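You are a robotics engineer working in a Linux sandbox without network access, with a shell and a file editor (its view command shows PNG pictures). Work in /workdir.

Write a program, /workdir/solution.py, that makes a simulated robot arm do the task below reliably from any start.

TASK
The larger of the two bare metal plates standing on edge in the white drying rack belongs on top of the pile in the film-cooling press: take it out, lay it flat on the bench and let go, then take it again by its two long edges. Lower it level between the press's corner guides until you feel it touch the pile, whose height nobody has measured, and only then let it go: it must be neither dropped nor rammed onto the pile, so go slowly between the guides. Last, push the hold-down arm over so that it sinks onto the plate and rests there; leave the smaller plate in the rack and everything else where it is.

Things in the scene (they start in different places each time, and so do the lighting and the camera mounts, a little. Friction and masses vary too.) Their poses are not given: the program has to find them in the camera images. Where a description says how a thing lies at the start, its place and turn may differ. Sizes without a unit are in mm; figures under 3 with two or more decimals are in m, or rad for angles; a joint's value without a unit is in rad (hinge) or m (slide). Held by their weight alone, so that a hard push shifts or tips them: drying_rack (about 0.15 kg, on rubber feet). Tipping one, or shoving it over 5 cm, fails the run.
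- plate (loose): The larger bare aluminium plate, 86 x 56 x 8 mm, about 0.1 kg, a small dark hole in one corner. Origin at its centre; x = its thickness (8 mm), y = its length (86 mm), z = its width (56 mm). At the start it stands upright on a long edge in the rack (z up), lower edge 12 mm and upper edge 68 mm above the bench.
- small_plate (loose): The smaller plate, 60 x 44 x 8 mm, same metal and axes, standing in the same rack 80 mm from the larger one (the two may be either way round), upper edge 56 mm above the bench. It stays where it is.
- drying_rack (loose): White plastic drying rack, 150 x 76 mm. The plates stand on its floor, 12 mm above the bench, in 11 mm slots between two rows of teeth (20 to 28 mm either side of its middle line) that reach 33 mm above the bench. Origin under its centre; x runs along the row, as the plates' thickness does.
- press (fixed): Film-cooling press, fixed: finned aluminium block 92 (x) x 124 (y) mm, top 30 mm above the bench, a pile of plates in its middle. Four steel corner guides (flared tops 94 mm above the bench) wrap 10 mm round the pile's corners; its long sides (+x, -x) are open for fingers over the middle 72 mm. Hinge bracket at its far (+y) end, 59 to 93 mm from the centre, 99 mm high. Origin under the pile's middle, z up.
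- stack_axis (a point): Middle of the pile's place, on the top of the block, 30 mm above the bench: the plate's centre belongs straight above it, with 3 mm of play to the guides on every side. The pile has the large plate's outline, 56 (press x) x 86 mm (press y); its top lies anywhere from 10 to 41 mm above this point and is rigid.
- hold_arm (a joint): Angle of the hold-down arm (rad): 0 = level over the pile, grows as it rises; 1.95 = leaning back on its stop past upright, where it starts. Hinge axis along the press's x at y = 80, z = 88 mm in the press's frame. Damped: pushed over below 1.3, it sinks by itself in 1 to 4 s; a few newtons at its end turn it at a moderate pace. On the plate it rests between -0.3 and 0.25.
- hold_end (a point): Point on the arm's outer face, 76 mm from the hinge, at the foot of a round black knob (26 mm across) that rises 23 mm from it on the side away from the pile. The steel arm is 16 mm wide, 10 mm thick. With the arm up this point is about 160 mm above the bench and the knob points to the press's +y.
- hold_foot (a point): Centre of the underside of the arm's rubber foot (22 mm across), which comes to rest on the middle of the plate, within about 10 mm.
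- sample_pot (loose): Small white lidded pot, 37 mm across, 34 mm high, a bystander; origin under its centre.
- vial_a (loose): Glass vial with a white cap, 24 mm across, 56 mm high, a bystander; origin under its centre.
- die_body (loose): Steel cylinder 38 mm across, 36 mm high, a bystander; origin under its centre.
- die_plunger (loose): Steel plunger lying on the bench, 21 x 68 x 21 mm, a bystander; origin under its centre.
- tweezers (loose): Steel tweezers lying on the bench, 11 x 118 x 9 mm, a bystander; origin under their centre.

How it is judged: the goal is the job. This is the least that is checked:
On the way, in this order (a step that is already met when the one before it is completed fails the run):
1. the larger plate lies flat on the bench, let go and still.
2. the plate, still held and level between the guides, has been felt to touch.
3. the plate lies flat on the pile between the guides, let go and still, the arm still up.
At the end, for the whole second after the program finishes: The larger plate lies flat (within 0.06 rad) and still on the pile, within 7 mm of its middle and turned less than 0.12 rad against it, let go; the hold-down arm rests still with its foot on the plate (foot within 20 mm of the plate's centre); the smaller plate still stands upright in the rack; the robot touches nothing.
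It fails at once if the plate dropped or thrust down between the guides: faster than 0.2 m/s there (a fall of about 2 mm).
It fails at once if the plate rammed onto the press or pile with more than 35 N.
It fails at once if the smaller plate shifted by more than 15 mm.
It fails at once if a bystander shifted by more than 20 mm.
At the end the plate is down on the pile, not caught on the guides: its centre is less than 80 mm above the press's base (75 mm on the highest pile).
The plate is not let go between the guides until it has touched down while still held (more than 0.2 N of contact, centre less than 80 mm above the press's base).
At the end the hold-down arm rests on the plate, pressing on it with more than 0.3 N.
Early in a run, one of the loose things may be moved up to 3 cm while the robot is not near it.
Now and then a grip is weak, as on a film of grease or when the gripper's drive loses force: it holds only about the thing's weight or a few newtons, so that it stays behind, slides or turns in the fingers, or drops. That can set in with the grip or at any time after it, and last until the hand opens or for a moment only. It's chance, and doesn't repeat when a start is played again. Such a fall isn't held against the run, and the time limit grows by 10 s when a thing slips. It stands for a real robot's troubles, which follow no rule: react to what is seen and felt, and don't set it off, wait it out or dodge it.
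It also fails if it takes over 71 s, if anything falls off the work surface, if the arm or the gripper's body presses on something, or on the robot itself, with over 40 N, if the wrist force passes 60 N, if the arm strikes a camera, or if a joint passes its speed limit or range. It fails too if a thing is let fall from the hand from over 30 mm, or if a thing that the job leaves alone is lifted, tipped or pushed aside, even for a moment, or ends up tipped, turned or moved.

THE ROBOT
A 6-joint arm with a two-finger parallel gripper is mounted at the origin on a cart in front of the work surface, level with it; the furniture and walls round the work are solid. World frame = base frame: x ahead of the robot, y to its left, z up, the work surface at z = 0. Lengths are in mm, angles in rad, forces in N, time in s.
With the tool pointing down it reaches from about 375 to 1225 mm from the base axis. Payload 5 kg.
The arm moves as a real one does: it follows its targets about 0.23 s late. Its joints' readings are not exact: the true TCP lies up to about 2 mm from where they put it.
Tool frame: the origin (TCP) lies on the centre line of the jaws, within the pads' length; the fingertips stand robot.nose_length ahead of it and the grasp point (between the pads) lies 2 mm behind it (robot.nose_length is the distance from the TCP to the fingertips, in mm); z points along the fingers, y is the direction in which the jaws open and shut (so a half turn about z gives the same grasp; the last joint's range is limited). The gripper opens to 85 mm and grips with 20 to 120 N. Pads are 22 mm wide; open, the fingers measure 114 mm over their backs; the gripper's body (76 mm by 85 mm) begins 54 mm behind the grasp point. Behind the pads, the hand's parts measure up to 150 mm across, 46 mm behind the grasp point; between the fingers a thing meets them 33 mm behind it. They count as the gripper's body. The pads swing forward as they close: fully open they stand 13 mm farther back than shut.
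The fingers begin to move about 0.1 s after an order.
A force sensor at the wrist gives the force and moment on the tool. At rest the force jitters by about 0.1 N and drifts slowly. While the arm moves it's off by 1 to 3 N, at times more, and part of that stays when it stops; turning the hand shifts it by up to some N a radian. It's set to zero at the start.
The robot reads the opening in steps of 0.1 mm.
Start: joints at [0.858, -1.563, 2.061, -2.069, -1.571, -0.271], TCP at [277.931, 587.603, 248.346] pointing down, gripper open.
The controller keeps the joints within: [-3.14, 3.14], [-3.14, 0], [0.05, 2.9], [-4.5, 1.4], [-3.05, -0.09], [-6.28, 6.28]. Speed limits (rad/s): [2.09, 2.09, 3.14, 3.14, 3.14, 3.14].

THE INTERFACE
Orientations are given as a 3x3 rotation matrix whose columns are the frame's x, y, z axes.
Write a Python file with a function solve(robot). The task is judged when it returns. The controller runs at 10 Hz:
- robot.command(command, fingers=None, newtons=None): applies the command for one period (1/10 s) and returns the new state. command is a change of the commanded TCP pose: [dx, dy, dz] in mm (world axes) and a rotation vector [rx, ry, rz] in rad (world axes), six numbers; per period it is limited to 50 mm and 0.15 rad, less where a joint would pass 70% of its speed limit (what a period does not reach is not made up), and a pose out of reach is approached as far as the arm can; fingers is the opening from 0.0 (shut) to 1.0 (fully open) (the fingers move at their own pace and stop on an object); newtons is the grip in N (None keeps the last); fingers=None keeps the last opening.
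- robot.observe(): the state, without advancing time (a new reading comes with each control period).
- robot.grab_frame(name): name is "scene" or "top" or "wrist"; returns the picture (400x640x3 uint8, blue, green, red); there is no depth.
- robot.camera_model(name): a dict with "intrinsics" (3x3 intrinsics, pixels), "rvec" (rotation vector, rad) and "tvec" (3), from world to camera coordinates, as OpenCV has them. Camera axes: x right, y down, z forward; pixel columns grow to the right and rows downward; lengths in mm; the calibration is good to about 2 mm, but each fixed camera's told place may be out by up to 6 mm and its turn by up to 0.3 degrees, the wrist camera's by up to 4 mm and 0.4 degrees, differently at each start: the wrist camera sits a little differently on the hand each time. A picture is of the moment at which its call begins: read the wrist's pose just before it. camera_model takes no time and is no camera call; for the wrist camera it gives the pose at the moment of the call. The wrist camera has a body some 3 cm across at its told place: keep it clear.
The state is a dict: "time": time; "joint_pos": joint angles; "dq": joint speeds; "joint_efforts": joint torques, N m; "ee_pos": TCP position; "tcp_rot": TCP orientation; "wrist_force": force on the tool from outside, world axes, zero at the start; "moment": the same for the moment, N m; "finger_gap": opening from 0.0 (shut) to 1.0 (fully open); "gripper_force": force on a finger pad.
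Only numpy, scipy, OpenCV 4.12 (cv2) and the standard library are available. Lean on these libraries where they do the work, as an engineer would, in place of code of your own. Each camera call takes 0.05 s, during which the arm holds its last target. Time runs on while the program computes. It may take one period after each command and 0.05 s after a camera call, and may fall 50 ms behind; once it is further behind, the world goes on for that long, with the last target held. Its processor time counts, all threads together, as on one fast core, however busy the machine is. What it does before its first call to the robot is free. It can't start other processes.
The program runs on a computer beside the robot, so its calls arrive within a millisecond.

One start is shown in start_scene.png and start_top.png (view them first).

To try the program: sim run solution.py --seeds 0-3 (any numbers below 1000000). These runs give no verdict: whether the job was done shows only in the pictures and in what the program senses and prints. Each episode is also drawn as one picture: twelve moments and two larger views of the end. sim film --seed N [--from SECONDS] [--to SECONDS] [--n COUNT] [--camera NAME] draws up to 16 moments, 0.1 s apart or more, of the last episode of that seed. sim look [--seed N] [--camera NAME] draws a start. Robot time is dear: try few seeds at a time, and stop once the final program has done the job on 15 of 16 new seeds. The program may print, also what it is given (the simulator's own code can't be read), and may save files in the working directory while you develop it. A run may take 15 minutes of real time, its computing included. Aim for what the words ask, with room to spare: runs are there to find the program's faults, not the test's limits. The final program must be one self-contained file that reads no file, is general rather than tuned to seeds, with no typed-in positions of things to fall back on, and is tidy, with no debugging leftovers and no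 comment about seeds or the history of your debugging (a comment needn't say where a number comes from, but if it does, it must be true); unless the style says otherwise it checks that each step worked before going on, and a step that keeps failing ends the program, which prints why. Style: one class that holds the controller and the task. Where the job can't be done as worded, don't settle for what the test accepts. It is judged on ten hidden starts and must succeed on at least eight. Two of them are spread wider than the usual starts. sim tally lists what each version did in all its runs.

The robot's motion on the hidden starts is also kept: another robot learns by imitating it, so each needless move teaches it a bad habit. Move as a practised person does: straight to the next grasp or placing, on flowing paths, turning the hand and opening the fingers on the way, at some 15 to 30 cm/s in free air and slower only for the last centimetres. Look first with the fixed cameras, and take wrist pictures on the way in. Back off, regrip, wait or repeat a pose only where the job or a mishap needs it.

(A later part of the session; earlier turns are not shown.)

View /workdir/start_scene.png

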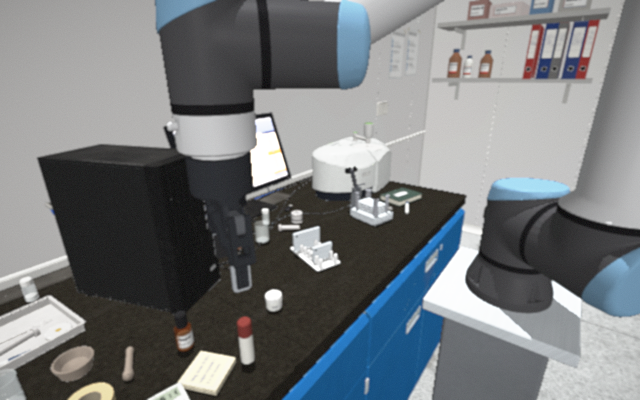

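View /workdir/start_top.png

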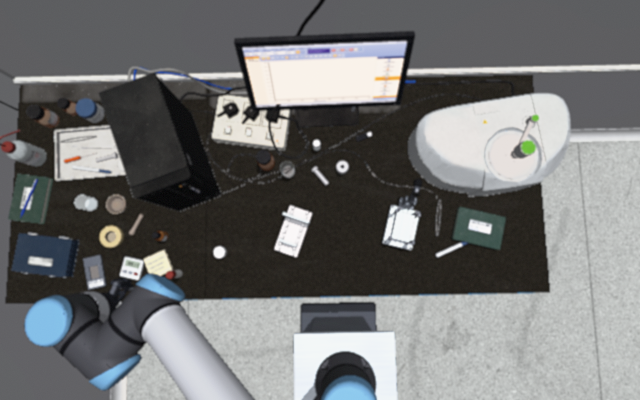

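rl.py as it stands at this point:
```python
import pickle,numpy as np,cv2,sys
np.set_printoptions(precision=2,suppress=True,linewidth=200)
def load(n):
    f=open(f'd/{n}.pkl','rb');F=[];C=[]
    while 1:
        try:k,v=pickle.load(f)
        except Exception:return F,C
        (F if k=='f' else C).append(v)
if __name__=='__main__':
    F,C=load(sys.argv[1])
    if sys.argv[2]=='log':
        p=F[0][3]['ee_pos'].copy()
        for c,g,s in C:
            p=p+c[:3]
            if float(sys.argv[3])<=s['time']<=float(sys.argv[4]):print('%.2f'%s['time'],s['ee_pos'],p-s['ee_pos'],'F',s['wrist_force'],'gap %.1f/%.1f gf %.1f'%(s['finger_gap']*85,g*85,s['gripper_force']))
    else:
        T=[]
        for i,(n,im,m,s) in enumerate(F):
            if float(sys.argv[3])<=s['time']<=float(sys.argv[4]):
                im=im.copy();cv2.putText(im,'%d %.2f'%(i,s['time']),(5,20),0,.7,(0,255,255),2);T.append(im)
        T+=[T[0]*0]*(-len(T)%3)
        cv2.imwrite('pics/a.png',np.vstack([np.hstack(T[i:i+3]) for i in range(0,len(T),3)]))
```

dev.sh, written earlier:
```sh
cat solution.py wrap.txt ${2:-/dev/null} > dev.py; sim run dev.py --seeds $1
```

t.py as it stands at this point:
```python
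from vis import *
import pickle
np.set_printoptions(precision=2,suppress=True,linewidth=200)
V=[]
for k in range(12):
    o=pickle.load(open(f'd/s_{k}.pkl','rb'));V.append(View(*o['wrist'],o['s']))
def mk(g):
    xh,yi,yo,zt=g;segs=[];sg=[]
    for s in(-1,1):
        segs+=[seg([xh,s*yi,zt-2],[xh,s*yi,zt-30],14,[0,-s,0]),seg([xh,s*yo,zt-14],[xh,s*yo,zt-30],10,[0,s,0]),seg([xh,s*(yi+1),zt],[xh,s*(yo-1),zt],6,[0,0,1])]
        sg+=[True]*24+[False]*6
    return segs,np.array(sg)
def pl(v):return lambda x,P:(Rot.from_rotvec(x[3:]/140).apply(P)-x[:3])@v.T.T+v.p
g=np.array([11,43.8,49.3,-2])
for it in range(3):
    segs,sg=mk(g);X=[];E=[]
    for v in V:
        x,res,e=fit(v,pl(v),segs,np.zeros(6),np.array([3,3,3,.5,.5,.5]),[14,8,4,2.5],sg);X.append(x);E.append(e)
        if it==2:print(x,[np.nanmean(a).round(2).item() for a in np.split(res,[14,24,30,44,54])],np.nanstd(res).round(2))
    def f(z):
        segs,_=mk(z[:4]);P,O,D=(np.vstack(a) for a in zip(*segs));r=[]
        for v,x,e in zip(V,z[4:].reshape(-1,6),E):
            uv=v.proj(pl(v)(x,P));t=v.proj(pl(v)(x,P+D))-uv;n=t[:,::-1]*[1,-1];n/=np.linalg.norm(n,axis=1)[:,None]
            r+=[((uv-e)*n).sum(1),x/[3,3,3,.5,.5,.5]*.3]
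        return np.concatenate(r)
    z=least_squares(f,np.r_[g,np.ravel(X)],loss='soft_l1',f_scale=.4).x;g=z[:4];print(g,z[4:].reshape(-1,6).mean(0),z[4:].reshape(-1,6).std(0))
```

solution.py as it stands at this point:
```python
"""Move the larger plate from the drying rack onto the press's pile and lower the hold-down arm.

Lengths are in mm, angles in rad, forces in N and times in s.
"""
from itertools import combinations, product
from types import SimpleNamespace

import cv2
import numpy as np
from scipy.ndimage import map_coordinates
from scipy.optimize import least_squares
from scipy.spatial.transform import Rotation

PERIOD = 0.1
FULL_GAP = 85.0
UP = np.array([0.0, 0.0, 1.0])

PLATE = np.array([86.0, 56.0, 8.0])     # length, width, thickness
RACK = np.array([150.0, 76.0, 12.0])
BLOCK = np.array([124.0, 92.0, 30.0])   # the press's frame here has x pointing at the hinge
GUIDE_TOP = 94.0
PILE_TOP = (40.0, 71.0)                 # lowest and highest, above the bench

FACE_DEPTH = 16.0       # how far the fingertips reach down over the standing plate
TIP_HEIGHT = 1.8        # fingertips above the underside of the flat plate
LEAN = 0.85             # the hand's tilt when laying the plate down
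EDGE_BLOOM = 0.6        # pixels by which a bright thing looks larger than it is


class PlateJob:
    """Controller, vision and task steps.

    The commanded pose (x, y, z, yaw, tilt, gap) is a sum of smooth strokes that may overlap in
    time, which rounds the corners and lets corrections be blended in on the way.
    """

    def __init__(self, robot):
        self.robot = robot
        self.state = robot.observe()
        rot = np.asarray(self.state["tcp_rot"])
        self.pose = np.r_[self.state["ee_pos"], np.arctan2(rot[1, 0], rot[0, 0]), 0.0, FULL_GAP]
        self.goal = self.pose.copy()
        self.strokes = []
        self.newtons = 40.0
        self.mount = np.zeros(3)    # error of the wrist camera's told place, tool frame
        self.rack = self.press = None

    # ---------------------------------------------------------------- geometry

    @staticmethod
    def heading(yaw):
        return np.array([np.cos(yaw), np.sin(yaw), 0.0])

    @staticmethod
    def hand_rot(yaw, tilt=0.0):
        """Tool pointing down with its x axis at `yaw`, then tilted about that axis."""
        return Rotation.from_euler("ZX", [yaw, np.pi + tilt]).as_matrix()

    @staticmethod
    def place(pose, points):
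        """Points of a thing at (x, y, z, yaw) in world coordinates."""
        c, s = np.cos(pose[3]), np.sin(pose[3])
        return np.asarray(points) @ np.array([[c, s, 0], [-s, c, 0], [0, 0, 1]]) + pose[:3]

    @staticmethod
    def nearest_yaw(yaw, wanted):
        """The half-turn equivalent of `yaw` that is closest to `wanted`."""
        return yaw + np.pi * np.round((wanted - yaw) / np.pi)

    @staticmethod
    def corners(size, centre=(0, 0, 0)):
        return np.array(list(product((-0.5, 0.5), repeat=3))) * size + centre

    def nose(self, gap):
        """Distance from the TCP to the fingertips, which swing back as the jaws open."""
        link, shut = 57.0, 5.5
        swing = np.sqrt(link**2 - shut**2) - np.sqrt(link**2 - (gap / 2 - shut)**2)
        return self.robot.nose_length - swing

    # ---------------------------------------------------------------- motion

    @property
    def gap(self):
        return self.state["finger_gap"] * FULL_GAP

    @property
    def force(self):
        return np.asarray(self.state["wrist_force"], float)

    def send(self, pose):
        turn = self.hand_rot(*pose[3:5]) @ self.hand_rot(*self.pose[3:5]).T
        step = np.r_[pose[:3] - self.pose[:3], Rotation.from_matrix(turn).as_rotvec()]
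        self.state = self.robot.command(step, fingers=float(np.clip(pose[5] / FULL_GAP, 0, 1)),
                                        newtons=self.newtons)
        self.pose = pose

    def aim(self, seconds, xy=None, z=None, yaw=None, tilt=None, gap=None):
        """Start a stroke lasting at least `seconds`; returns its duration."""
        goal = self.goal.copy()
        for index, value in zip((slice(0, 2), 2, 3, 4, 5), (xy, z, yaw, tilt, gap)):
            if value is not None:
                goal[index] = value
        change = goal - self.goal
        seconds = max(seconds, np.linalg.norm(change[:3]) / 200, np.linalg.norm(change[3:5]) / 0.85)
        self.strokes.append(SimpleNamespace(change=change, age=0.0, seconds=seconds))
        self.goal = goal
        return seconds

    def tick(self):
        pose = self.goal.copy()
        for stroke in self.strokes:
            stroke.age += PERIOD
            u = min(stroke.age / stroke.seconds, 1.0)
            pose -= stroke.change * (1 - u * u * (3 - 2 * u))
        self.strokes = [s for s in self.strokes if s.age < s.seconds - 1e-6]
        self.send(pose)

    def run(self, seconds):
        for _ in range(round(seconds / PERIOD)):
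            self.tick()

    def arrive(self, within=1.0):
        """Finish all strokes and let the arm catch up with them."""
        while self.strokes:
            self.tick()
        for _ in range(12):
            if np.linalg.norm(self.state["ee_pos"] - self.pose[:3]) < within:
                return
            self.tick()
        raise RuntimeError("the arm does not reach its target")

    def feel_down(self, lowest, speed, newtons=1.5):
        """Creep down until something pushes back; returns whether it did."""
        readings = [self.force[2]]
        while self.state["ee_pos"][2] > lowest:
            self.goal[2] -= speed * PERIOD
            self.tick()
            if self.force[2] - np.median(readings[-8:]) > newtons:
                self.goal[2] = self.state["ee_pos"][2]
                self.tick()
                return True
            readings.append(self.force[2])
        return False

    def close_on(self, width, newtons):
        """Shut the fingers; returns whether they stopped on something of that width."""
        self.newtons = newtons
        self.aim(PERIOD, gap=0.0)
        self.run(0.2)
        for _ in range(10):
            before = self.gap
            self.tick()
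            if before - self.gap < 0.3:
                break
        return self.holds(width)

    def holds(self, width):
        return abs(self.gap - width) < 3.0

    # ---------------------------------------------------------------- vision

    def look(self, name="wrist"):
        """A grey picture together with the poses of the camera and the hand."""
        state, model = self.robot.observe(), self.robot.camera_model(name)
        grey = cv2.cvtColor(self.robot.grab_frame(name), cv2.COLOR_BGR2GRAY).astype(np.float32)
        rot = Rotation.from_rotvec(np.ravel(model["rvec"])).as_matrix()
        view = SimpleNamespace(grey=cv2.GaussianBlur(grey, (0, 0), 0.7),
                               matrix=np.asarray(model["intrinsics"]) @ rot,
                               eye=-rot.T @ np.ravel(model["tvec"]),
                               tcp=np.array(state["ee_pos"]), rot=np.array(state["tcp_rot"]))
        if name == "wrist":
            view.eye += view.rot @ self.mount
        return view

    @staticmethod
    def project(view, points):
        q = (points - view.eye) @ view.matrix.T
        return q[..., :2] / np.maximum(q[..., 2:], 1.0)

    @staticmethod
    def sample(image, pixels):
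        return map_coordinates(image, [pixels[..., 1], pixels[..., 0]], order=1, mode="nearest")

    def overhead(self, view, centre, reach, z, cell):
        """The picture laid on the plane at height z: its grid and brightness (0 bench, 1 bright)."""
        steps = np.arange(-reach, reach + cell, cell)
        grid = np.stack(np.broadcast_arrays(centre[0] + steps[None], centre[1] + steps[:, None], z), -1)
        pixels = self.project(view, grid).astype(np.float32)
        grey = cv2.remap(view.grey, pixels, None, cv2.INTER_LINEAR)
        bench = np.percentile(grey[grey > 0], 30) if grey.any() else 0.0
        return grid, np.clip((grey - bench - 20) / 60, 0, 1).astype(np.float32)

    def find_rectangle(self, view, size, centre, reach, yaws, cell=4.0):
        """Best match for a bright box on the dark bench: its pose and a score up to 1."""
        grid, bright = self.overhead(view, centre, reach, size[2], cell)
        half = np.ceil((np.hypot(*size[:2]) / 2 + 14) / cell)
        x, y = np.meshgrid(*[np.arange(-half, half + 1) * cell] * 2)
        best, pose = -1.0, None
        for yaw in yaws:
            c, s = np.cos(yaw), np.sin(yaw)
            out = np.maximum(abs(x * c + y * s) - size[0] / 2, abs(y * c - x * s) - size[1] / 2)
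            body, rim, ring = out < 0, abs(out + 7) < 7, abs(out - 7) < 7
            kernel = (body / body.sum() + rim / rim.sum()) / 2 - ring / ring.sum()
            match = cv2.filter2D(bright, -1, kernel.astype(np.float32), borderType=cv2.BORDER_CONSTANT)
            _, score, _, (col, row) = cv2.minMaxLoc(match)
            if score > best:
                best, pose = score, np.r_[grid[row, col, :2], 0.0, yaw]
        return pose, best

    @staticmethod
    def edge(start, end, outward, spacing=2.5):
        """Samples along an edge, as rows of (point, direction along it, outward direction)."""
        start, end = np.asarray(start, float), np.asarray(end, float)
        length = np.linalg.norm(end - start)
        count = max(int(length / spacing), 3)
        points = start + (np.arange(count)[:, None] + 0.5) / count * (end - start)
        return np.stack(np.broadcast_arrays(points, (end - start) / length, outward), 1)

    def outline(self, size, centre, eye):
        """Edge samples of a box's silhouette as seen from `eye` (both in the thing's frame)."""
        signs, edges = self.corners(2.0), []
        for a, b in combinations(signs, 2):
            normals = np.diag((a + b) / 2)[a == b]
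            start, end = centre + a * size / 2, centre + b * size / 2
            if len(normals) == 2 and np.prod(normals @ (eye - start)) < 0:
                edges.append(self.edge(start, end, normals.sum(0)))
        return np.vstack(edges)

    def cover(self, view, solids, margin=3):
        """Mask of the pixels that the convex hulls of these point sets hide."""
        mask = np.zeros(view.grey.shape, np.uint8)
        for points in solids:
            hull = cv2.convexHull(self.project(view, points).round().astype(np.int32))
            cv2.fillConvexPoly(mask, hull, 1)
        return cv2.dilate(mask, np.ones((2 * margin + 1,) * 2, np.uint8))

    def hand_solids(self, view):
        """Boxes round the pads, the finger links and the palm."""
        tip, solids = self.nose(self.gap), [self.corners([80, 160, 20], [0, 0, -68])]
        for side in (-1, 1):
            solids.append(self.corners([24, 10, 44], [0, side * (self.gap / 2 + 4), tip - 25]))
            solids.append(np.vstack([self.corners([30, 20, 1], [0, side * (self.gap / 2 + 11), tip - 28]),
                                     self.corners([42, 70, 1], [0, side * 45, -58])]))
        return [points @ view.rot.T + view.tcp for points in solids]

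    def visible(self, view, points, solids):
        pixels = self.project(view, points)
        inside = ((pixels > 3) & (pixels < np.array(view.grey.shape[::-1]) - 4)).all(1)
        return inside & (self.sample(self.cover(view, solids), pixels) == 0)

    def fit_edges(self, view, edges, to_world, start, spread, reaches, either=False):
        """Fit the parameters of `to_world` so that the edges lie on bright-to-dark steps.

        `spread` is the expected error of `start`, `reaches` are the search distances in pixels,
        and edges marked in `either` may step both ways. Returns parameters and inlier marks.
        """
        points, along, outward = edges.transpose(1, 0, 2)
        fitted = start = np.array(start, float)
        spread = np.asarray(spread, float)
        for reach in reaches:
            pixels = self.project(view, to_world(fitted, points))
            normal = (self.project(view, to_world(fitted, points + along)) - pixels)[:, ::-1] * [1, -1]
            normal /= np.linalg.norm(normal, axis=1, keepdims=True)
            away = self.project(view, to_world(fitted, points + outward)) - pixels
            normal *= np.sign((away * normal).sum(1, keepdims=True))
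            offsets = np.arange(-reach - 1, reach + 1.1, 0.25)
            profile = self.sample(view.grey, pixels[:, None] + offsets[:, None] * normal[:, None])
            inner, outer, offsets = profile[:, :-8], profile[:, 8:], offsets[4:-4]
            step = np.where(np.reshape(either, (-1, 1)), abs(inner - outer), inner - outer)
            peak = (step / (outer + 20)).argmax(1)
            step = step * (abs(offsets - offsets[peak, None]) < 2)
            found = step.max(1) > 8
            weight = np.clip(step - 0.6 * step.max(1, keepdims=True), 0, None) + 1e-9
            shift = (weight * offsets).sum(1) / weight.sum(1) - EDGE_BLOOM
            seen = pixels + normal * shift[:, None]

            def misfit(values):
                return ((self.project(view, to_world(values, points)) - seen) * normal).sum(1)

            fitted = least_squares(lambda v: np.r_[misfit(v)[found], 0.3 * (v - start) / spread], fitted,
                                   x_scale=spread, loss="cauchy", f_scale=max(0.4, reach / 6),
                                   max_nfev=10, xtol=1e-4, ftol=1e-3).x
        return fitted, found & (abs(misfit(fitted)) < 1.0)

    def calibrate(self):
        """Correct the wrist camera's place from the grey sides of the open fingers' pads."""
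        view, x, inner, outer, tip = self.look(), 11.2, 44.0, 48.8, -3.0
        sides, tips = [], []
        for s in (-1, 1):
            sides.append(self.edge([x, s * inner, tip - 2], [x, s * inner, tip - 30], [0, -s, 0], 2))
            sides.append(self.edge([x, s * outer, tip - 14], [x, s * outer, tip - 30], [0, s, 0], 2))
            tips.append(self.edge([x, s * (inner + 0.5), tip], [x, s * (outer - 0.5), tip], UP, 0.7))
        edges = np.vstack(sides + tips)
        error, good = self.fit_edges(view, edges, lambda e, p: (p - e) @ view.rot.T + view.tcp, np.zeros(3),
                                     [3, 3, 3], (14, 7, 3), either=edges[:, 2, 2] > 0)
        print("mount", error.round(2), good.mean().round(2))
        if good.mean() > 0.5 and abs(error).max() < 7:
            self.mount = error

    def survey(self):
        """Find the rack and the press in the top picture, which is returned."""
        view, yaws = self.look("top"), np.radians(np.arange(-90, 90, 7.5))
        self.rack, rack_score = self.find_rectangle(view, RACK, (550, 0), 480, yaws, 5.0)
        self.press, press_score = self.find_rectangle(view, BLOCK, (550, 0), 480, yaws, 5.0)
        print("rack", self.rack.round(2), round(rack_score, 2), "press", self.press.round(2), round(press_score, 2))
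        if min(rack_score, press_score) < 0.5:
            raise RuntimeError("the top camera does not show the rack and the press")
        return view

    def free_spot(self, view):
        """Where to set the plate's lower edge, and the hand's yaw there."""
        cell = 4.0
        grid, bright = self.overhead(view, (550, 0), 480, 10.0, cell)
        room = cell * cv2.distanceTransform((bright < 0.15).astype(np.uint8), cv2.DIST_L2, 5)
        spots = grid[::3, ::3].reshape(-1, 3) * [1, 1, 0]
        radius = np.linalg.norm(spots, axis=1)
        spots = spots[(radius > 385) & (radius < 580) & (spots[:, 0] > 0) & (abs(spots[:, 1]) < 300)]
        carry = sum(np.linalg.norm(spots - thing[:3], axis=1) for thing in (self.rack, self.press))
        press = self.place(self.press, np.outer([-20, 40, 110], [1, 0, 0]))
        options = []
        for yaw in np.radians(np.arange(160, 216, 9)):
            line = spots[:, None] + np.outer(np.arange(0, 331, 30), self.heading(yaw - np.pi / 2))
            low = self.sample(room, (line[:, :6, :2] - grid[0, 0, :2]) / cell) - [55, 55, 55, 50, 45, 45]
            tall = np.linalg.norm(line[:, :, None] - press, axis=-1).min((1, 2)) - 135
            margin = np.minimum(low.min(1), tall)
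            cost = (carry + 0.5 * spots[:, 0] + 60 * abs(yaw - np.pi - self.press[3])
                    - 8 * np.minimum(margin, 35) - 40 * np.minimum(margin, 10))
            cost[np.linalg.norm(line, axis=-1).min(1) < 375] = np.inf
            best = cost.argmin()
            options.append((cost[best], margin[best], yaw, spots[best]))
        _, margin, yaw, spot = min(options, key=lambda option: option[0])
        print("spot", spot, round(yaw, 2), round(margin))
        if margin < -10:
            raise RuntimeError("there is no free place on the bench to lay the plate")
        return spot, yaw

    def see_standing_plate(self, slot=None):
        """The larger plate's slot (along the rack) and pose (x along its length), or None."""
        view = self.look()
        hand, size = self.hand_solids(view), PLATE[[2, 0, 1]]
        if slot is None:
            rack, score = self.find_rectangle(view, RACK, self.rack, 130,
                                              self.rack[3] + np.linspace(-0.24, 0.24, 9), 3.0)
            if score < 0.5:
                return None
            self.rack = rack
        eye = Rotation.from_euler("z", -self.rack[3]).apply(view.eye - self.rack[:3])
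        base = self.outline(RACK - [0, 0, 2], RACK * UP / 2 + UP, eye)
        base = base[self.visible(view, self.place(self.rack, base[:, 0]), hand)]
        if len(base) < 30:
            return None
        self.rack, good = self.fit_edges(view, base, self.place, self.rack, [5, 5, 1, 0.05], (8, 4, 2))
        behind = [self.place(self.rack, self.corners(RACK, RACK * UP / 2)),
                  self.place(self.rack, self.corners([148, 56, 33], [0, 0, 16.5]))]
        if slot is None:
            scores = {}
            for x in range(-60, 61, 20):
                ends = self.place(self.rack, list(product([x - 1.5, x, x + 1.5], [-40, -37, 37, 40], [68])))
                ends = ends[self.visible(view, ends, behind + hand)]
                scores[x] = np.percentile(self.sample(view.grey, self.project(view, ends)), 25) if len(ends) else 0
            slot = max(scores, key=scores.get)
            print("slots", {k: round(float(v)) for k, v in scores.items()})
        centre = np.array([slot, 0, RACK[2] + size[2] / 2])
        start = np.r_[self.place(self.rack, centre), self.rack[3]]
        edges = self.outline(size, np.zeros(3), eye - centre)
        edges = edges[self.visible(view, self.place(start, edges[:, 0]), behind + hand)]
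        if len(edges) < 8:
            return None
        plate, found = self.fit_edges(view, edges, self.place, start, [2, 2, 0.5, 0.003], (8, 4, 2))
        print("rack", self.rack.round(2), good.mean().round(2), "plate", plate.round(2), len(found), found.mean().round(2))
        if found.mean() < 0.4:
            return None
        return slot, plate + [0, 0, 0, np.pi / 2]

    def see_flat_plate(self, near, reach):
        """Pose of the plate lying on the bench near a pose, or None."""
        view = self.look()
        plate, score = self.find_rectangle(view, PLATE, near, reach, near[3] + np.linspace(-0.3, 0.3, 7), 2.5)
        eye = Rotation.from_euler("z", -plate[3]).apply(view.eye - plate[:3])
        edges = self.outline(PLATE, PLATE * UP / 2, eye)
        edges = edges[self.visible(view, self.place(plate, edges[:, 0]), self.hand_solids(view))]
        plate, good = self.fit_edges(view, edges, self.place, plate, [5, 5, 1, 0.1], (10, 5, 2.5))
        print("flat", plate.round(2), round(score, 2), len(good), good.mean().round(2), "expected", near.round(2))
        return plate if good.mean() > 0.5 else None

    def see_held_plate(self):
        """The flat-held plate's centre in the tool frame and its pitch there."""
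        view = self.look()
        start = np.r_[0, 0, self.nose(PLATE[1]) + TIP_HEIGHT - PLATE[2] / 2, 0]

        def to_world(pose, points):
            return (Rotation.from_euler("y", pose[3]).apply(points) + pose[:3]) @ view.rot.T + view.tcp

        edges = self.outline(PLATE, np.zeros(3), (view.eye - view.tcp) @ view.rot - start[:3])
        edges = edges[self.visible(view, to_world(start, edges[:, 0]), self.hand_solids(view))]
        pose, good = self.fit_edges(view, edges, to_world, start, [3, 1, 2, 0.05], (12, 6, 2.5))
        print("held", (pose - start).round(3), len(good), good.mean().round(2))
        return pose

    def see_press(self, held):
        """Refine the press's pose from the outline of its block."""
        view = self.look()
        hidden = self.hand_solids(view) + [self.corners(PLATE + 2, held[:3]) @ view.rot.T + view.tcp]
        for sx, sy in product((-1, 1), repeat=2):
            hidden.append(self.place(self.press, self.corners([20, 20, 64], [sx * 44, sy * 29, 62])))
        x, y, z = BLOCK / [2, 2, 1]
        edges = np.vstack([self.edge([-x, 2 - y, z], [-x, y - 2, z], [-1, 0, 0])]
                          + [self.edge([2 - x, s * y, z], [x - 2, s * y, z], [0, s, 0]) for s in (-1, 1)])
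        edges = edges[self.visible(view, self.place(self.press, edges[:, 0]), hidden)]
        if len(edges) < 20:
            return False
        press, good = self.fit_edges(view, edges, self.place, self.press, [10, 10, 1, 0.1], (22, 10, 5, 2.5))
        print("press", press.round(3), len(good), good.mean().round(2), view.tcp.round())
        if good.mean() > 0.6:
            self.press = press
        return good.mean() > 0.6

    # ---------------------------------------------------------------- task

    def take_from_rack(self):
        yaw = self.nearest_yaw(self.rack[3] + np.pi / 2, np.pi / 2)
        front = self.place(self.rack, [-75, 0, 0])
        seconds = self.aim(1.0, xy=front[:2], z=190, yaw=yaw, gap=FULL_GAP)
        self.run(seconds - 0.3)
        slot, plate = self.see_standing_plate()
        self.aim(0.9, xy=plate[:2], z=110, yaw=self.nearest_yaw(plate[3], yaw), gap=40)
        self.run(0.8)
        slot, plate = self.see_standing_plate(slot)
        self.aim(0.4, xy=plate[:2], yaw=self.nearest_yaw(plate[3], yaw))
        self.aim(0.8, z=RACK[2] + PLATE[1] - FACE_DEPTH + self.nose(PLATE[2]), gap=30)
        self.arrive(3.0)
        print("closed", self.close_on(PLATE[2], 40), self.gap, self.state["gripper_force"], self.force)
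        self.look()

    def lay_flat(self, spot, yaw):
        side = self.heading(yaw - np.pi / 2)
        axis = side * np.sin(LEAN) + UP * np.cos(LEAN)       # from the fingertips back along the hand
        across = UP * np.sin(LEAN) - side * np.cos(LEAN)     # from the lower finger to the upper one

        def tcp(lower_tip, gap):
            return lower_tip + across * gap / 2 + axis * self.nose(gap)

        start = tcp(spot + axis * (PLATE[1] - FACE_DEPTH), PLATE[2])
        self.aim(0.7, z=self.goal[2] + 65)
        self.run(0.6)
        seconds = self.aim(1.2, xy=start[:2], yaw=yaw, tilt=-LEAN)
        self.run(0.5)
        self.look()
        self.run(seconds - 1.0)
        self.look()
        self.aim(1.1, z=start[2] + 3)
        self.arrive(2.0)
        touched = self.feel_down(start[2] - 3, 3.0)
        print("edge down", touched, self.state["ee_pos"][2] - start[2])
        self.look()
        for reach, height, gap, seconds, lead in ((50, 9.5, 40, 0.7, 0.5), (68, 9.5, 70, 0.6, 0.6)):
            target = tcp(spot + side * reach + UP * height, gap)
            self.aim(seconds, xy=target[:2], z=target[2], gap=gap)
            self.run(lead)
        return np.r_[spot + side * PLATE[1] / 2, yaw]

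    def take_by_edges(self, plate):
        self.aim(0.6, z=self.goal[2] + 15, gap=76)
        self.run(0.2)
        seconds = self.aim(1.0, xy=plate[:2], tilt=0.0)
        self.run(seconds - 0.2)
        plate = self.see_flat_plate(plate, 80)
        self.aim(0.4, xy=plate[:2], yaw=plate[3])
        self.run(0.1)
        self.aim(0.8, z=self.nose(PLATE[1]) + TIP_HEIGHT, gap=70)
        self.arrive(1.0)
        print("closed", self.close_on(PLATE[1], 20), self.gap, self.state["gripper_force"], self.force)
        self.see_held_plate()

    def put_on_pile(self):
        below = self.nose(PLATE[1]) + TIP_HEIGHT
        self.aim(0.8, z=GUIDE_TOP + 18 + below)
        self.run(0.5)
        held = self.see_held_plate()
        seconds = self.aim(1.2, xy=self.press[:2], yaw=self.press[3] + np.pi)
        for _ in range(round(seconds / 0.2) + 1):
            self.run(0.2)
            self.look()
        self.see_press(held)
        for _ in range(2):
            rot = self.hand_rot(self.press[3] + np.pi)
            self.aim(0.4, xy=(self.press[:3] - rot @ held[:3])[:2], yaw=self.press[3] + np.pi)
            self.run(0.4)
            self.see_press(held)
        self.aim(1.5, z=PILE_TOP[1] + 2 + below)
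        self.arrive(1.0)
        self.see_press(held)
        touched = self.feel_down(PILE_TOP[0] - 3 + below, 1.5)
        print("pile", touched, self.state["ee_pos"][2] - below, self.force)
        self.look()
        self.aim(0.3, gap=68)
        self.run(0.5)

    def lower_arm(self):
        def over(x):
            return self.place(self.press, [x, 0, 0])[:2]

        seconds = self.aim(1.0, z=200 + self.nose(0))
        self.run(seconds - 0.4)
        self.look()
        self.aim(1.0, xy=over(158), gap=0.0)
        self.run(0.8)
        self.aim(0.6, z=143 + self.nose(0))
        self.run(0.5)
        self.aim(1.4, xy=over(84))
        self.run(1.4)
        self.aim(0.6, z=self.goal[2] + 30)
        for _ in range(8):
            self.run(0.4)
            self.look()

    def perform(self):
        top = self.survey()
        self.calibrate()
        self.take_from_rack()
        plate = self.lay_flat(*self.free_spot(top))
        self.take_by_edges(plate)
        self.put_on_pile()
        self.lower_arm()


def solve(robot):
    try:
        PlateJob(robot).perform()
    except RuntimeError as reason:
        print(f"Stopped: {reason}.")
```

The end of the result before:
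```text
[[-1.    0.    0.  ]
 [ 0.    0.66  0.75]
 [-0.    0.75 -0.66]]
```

```bash
cd /workdir; sed -i 's/tilt=-LEAN/tilt=LEAN/' solution.py; bash dev.sh 0
```

```text
seed 0: stopped at 3.38 s: the force at the wrist passed 60 N (3.38 s)
  peaks (forces smoothed over 0.04 s; joint_speed as a share of its limit): {'wrist_N': 64.22, 'joint_speed': 0.35}
  printed:
    LOG r_48405
    rack [500.   265.     0.     0.26] 0.7 press [ 475.   -110.      0.     -0.26] 0.68
    mount [ 1.2  -2.04  1.36] 0.91
    slots {-60: 0, -40: 0, -20: 0, 0: 0, 20: 0, 40: 0, 60: 42}
    rack [493.45 259.36  -5.22   0.24] 0.95 plate [543.52 271.27  34.77   0.24] 27 0.41
    rack [493.35 261.6   -5.43   0.23] 0.64 plate [550.47 271.47  34.53   0.23] 23 0.48
seed 0 drawn, picture: /workdir/pics/film_21_0.png
1 run
```

```bash
cd /workdir; python3 rl.py r_48405 log 0 9;  python3 rl.py r_48405 im 0 9
```

View /workdir/pics/a.png

```text
0.20 [278.02 587.45 248.33] [ 1.12 -2.63 -0.46] F [-0.38  0.32 -0.13] gap 84.9/85.0 gf 0.0
0.30 [278.59 586.18 248.13] [ 4.02 -9.28 -1.62] F [-0.44  0.51  0.21] gap 84.9/85.0 gf 0.0
0.40 [280.36 582.23 247.46] [  7.69 -17.77  -3.07] F [-0.91  0.72  0.55] gap 84.9/85.0 gf 0.0
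0.50 [283.77 574.58 246.15] [ 11.44 -26.5   -4.55] F [-0.48  0.81  0.45] gap 84.9/85.0 gf 0.0
0.60 [288.99 563.08 244.24] [ 14.84 -34.68  -6.  ] F [-1.22  0.57  0.06] gap 84.9/85.0 gf 0.0
0.70 [295.88 547.87 241.71] [ 17.74 -41.86  -7.29] F [-1.41  0.52  0.18] gap 84.9/85.0 gf 0.0
0.80 [304.27 529.38 238.62] [ 20.07 -47.86  -8.38] F [-1.12  0.82 -0.59] gap 84.9/85.0 gf 0.0
0.90 [313.87 508.12 235.08] [ 21.83 -52.58  -9.27] F [-1.23 -0.38 -0.32] gap 84.9/85.0 gf 0.0
1.00 [324.39 484.65 231.09] [ 23.06 -55.97  -9.86] F [-0.09  0.63 -0.88] gap 84.9/85.0 gf 0.0
1.10 [335.6  459.6  226.84] [ 23.72 -58.05 -10.24] F [-0.35  0.19 -0.35] gap 84.9/85.0 gf 0.0
1.20 [347.16 433.55 222.38] [ 23.88 -58.79 -10.35] F [ 0.61  1.37 -0.5 ] gap 84.9/85.0 gf 0.0
1.30 [358.84 407.13 217.85] [ 23.51 -58.21 -10.23] F [-2.02 -0.23 -0.42] gap 84.9/85.0 gf 0.0
1.40 [370.31 380.93 213.33] [ 22.66 -56.3   -9.85] F [-0.48  1.63 -0.7 ] gap 84.9/85.0 gf 0.0
1.50 [381.34 355.56 208.94] [ 21.32 -53.05  -9.23] F [-0.06  0.95 -0.14] gap 84.9/85.0 gf 0.0
1.60 [391.68 331.59 204.79] [ 19.44 -48.44  -8.39] F [-0.51  0.85  0.41] gap 84.9/85.0 gf 0.0
1.70 [401.05 309.65 201.  ] [ 17.06 -42.48  -7.32] F [-0.51 -0.23 -0.26] gap 84.9/85.0 gf 0.0
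1.85 [412.19 283.56 196.34] [ 15.14 -27.49  -7.45] F [-0.24 -0.57 -0.45] gap 84.9/83.5 gf 0.0
1.95 [419.37 271.16 192.86] [ 21.86 -20.12 -12.58] F [-0.01 -0.53 -0.19] gap 83.4/79.3 gf 0.0
2.05 [429.07 262.1  187.54] [ 28.55  -9.85 -18.28] F [-0.24 -0.52  0.47] gap 79.3/73.3 gf 0.0
2.15 [441.73 257.27 179.9 ] [ 34.18  -0.98 -23.26] F [-1.85 -0.04 -0.24] gap 73.3/66.2 gf 0.0
2.25 [456.98 256.31 170.18] [ 38.18   4.25 -26.82] F [-0.71 -0.47  1.01] gap 66.3/58.8 gf 0.0
2.35 [474.07 257.86 158.94] [ 39.39   6.75 -28.2 ] F [-0.88 -0.11 -0.26] gap 58.8/51.7 gf 0.0
2.45 [491.77 260.71 146.99] [ 37.11   7.32 -26.89] F [-0.93  0.72 -0.52] gap 51.7/45.7 gf 0.0
2.55 [508.56 263.91 135.38] [ 30.98   6.47 -22.64] F [-0.69 -0.05 -0.33] gap 45.7/41.5 gf 0.0
2.70 [527.73 267.82 121.61] [ 16.88   3.48 -13.36] F [-0.44  0.71 -1.  ] gap 41.5/39.6 gf 0.0
2.80 [535.76 269.47 115.31] [ 11.23   1.9  -11.67] F [ 0.15  0.09 -0.9 ] gap 39.6/38.4 gf 0.0
2.90 [541.31 270.44 109.84] [  8.08   0.99 -12.74] F [-0.24 -0.44  0.28] gap 38.5/36.8 gf 0.0
3.00 [545.23 270.96 104.16] [  5.25   0.51 -14.54] F [-1.07 -1.03  0.39] gap 36.8/35.0 gf 0.0
3.10 [547.82 271.25  97.76] [  2.66   0.22 -15.62] F [-0.14  0.69  0.36] gap 35.0/33.2 gf 0.0
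3.20 [549.25 271.39  90.85] [  1.22   0.07 -15.24] F [-0.96 -0.48 -0.04] gap 33.2/31.6 gf 0.0
3.30 [550.03 271.43  84.09] [  0.45   0.03 -13.09] F [-5.11 -2.36 38.98] gap 31.5/30.4 gf 21.9
```

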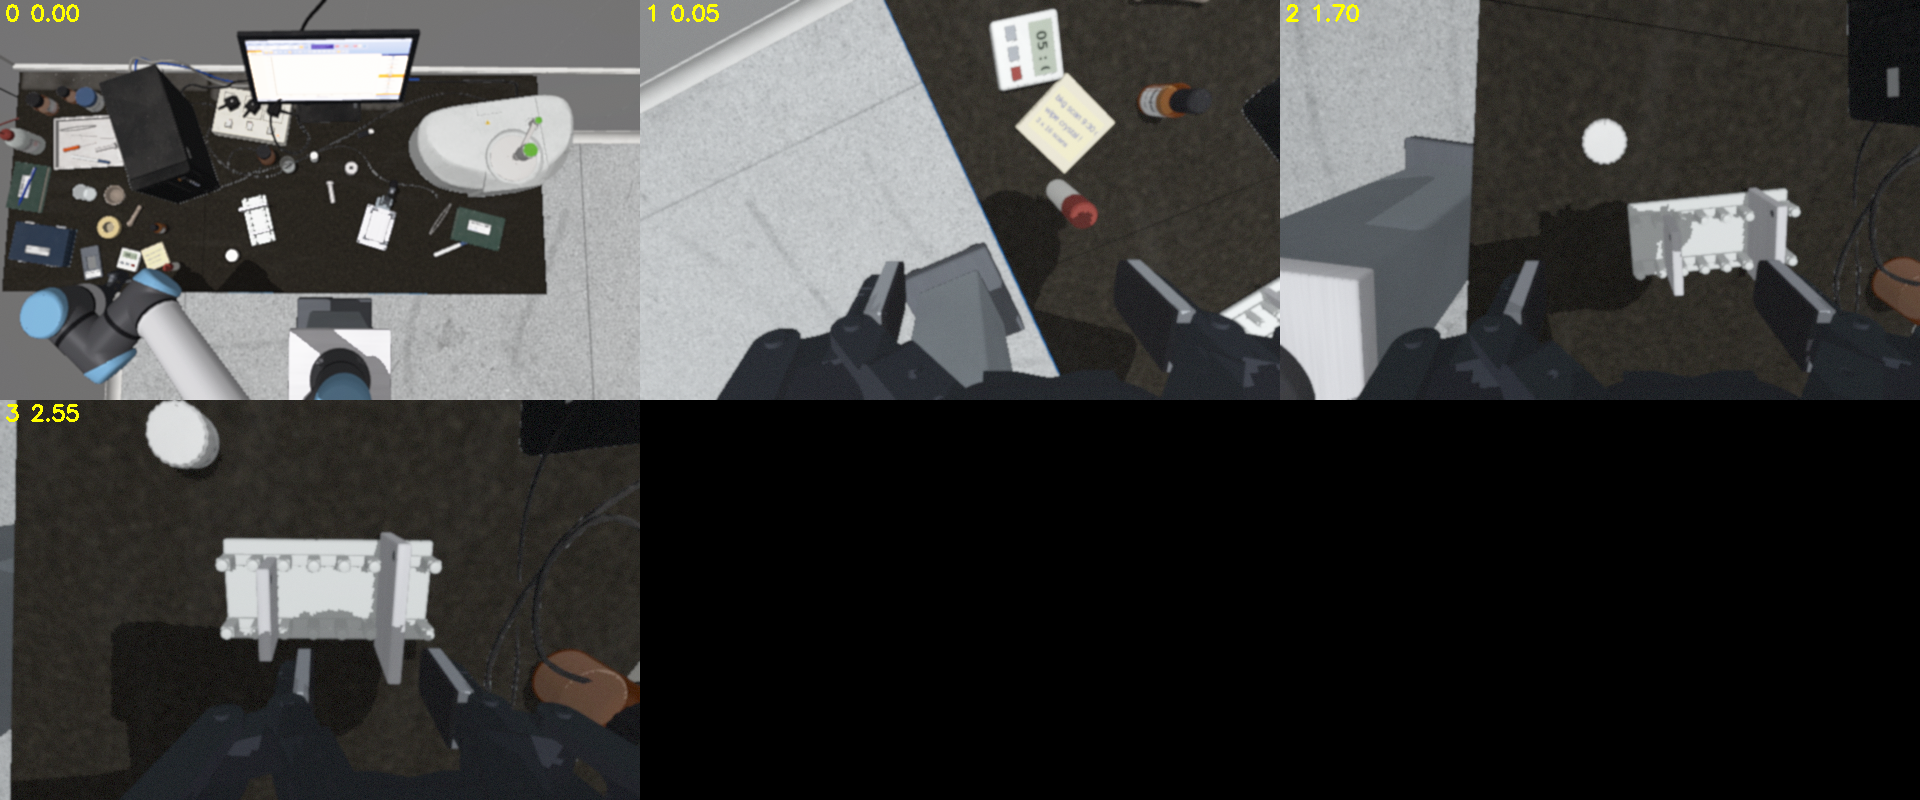

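```bash
cd /workdir; python3 - <<'E'
s=open('solution.py').read()
a=s.index('    def see_standing_plate');b=s.index('    def see_flat_plate')
s=s[:a]+'''    def fit_rack(self, view, hidden, reaches):
        """Refine the rack's pose from the outline of its base; returns whether that worked."""
        edges = self.outline(RACK, RACK * UP / 2, self.local(self.rack, view.eye))
        edges = edges[self.visible(view, self.place(self.rack, edges[:, 0]), hidden)]
        if len(edges) < 60:
            return False
        rack, good = self.fit_edges(view, edges, self.place, self.rack, [5, 5, 0.5, 0.05], reaches)
        print("rack", rack.round(2), len(good), good.mean().round(2))
        if good.mean() > 0.45:
            self.rack = rack
        return good.mean() > 0.45

    def find_slot(self, view):
        """The slot from which the larger plate's ends stick out beyond the rack's base."""
        slots = np.arange(-60, 61, 20)
        ends = [self.place(self.rack, list(product([x - 1, x + 1], [-41, 41], [RACK_FLOOR + PLATE[1]])))
                for x in slots]
        brightness = self.sample(view.grey, self.project(view, np.array(ends))).mean(1)
        print("slots", brightness.round())
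        return slots[brightness.argmax()]

    def see_standing_plate(self, slot):
        """The larger plate's slot and pose (yaw along its length), trying `slot` first; or None."""
        view = self.look()
        hand, size = self.hand_solids(view), PLATE[[2, 0, 1]]
        rack, score = self.find_rectangle(view, RACK, self.rack, 130,
                                          self.rack[3] + np.linspace(-0.2, 0.2, 5), 3.0)
        if score < 0.4:
            return None
        self.rack = rack
        if not self.fit_rack(view, hand, (10, 5, 2)):
            return None
        hidden = hand + [self.place(self.rack, self.corners(box, box * UP / 2)) for box in (RACK, TEETH)]
        for x in sorted(range(-60, 61, 20), key=lambda x: (x != slot, x != -slot)):
            centre = np.array([x, 0, RACK_FLOOR + size[2] / 2])
            start = np.r_[self.place(self.rack, centre), self.rack[3]]
            top = self.place(start, list(product([-1, 1], [-38, -34, 34, 38], [size[2] / 2])))
            top = top[self.visible(view, top, hidden)]
            if len(top) < 2 or self.sample(view.grey, self.project(view, top)).min() < np.median(view.grey) + 25:
                continue
            edges = self.outline(size, np.zeros(3), self.local(start, view.eye))
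            edges = edges[self.visible(view, self.place(start, edges[:, 0]), hidden)]
            plate, good = self.fit_edges(view, edges, self.place, start, [1, 2, 0.3, 0.003], (6, 3))
            print("plate", x, plate.round(2), self.local(start, plate[:3]).round(2), len(good), good.mean().round(2))
            if good.sum() >= 10 and good.mean() > 0.4:
                return x, plate + [0, 0, 0, np.pi / 2]
        return None

'''+s[b:]
s=s.replace("RACK = np.array([150.0, 76.0, 12.0])","RACK = np.array([150.0, 76.0, 7.0])     # its base\nTEETH = np.array([148.0, 56.0, 33.0])\nRACK_FLOOR = 12.0")
s=s.replace("z=RACK[2] + PLATE[1]","z=RACK_FLOOR + PLATE[1]")
s=s.replace('''    @staticmethod
    def nearest_yaw''','''    @staticmethod
    def local(pose, points):
        """World points in the frame of a thing at (x, y, z, yaw)."""
        return Rotation.from_euler("z", -pose[3]).apply(points - pose[:3])

    @staticmethod
    def nearest_yaw''')
s=s.replace('''the rack and the press")
''','''the rack and the press")
        self.fit_rack(view, [], (3, 2))
''')
a=s.index('    def take_from_rack');b=s.index("        self.arrive(3.0)")
s=s[:a]+'''    def take_from_rack(self, slot):
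        yaw = self.nearest_yaw(self.rack[3] + np.pi / 2, np.pi / 2)
        seconds = self.aim(1.0, xy=self.place(self.rack, [slot - 60, 0, 0])[:2], z=190, yaw=yaw, gap=FULL_GAP)
        self.run(seconds - 0.7)
        self.aim(1.2, xy=self.place(self.rack, [slot, 0, 0])[:2], z=125)
        self.run(0.9)
        slot, plate = self.see_standing_plate(slot)
        seconds = self.aim(0.5, xy=plate[:2], yaw=self.nearest_yaw(plate[3], yaw), gap=45)
        self.run(seconds - 0.4)
        self.aim(1.0, z=RACK_FLOOR + PLATE[1] - FACE_DEPTH + self.nose(PLATE[2]), gap=32)
        self.run(0.2)
        slot, plate = self.see_standing_plate(slot)
        self.aim(0.4, xy=plate[:2], yaw=self.nearest_yaw(plate[3], yaw))
'''+s[b:]
s=s.replace("self.take_from_rack()","self.take_from_rack(self.find_slot(top))")
open('solution.py','w').write(s)
E
cat > fake.py <<'E'
import numpy as np
from solution import *
np.set_printoptions(precision=2,suppress=True,linewidth=200)
class Fake:
    nose_length=17.
    def __init__(s,f):s.f=f
    def observe(s):return s.f[2]
    def camera_model(s,n):return s.f[1]
    def grab_frame(s,n):return s.f[0]
def use(j,f):
    j.robot.f=f;j.state=f[2]
E
cat > t.py <<'E'
from fake import *
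import pickle,glob,time
for k in range(12):
    o=pickle.load(open(f'd/s_{k}.pkl','rb'));j=PlateJob(Fake((*o['top'],o['s'])))
    t=time.time();v=j.survey();t1=time.time();print('SLOT',j.find_slot(v));j.free_spot(v);t2=time.time();use(j,(*o['wrist'],o['s']));j.calibrate();print(round(t1-t,3),round(t2-t1,3),round(time.time()-t2,3))
for f in sorted(glob.glob('d/p1_*')):
    S=pickle.load(open(f,'rb'))[0];j=PlateJob(Fake(S['top']));v=j.survey();sl=j.find_slot(v)
    use(j,S['r200']);j.calibrate()
    for k in('r200','r130'):
        use(j,S[k]);t=time.time();print(j.see_standing_plate(-sl),time.time()-t)
E
OMP_NUM_THREADS=1 python3 t.py
```

```text
rack [500.   265.     0.     0.26] 0.69 press [ 475.   -110.      0.     -0.26] 0.68
rack [499.33 266.51  -9.49   0.24] 186 0.99
slots [133. 125. 131. 131. 127. 213. 129.]
SLOT 40
spot [406.  60.   0.] 3.58 32
mount [ 1.21 -2.04  1.33] 0.91
0.084 0.014 0.006
rack [540.   260.     0.     0.13] 0.72 press [ 475.   -170.      0.     -0.26] 0.71
rack [539.99 260.93  -0.3    0.12] 186 0.98
slots [104. 100. 108. 118. 108. 181.  98.]
SLOT 40
spot [394.   0.   0.] 2.95 35
mount [ 2.28 -1.06 -1.38] 1.0
0.07 0.013 0.006
rack [575.   270.     0.    -0.26] 0.68 press [ 525. -125.    0.    0.] 0.69
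rack [574.08 275.64 -12.8   -0.24] 186 0.99
slots [143. 128. 142. 142. 141. 194. 142.]
SLOT 40
spot [442.  36.   0.] 3.26 38
mount [-1.09 -0.84  1.93] 0.91
0.074 0.013 0.006
rack [540.   170.     0.    -0.79] 0.71 press [520.   -65.     0.     0.26] 0.73
rack [540.11 172.75  -8.85  -0.81] 186 1.0
slots [134. 183. 140. 139. 138. 132. 138.]
SLOT -40
spot [406.  72.   0.] 3.42 34
mount [0.68 1.97 0.9 ] 0.91
0.072 0.013 0.006
rack [510.   125.     0.    -0.26] 0.72 press [ 515.   -100.      0.     -0.26] 0.71
rack [510.97 125.47 -11.43  -0.32] 186 0.98
slots [116. 194. 118. 116. 118. 118. 117.]
SLOT -40
spot [478. 276.   0.] 2.79 35
mount [-1.7  -0.72 -2.05] 0.91
0.072 0.012 0.006
rack [460.    75.     0.     0.52] 0.71 press [ 520.   -205.      0.     -0.13] 0.69
rack [460.73  76.99  -0.2    0.5 ] 186 0.97
slots [ 79.  82.  86.  87.  86. 185.  83.]
SLOT 40
spot [ 346. -192.    0.] 2.95 18
mount [-3.39 -1.5  -1.85] 0.98
0.07 0.013 0.006
rack [435.   300.     0.     0.26] 0.72 press [ 560.   -215.      0.     -0.13] 0.69
rack [436.98 302.71 -17.46   0.23] 186 1.0
slots [145. 141. 145. 144. 135. 197. 142.]
SLOT 40
spot [430.  24.   0.] 2.95 42
mount [-0.79 -1.89  2.82] 0.98
0.074 0.011 0.006
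rack [510.   220.     0.    -0.13] 0.68 press [525.   215.     0.    -0.13] 0.68
rack [511.24 221.29  -0.21  -0.19] 186 0.98
slots [139. 138. 137. 139. 138. 179. 138.]
SLOT 40
spot [382.  48.   0.] 3.42 30
mount [-0.9   0.46  1.65] 0.91
0.069 0.011 0.006
rack [495.   215.     0.     0.13] 0.69 press [ 430.   -135.      0.      0.13] 0.68
rack [496.66 215.47  -0.53   0.2 ] 186 0.98
slots [129. 111. 128. 129. 128. 205. 127.]
SLOT 40
spot [406.  24.   0.] 3.58 27
mount [0.31 0.89 0.25] 0.98
0.073 0.012 0.005
rack [505.   170.     0.     0.13] 0.71 press [ 500.   -195.      0.     -0.26] 0.71
rack [504.09 168.58 -10.09   0.17] 186 0.98
slots [120. 180. 120. 121. 121. 117. 114.]
SLOT -40
spot [394. -12.   0.] 3.42 26
mount [ 1.49  1.76 -1.55] 0.91
0.073 0.011 0.005
rack [585.   280.     0.    -0.26] 0.7 press [ 440.   -140.      0.      0.13] 0.7
rack [585.87 283.05 -20.55  -0.22] 186 0.99
slots [119. 113. 131. 134. 105. 209. 129.]
SLOT 40
spot [442.  36.   0.] 3.26 40
mount [-0.77 -2.16  1.14] 0.98
0.073 0.012 0.005
rack [460.   190.     0.     0.39] 0.75 press [ 505.   -215.      0.     -0.26] 0.7
rack [459.24 191.    -0.23   0.42] 186 0.98
slots [ 87. 177. 105.  81.  83. 107. 112.]
SLOT -40
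spot [382. -84.   0.] 2.79 27
mount [ 2.4  -1.58 -1.91] 1.0
0.072 0.013 0.005
rack [500.   265.     0.     0.26] 0.69 press [ 475.   -110.      0.     -0.26] 0.68
rack [499.34 266.53  -9.58   0.24] 186 0.99
slots [133. 125. 132. 131. 127. 212. 129.]
mount [ 1.24 -2.03  0.81] 0.96
rack [492.75 261.63  -1.96   0.23] 186 0.74
plate 40 [532.02 272.67  37.88   0.25] [ 0.77  1.59 -0.16] 39 1.0
(40, array([532.02, 272.67,  37.88,   1.82])) 0.021108627319335938
rack [493.44 261.69   0.11   0.23] 186 0.73
None 0.012319087982177734
rack [540.   170.     0.    -0.79] 0.71 press [520.   -65.     0.     0.26] 0.73
rack [540.12 172.75  -8.86  -0.81] 186 1.0
slots [135. 183. 140. 139. 138. 132. 138.]
mount [0.67 1.97 0.01] 1.0
rack [541.07 163.04  -3.31  -0.82] 186 0.74
plate -40 [514.12 192.34  36.89  -0.83] [0.2  0.31 0.2 ] 39 0.9
(-40, array([514.12, 192.34,  36.89,   0.74])) 0.015340805053710938
rack [541.43 162.79   0.19  -0.82] 178 0.72
plate 60 [581.26 115.29  40.19  -0.82] [ 1.9  -3.21  0.  ] 36 0.14
None 0.015718698501586914
rack [540.   260.     0.     0.13] 0.72 press [ 475.   -170.      0.     -0.26] 0.71
rack [539.99 260.93  -0.31   0.12] 186 0.98
slots [104. 100. 108. 118. 108. 181.  98.]
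mount [ 2.3  -1.05 -1.33] 1.0
rack [534.25 256.33  -1.71   0.11] 186 0.72
plate 40 [574.28 260.51  38.21   0.13] [ 0.24 -0.2  -0.08] 41 0.83
(40, array([574.28, 260.51,  38.21,   1.7 ])) 0.02023482322692871
rack [534.4  256.12   0.82   0.11] 186 0.69
None 0.013173341751098633
```

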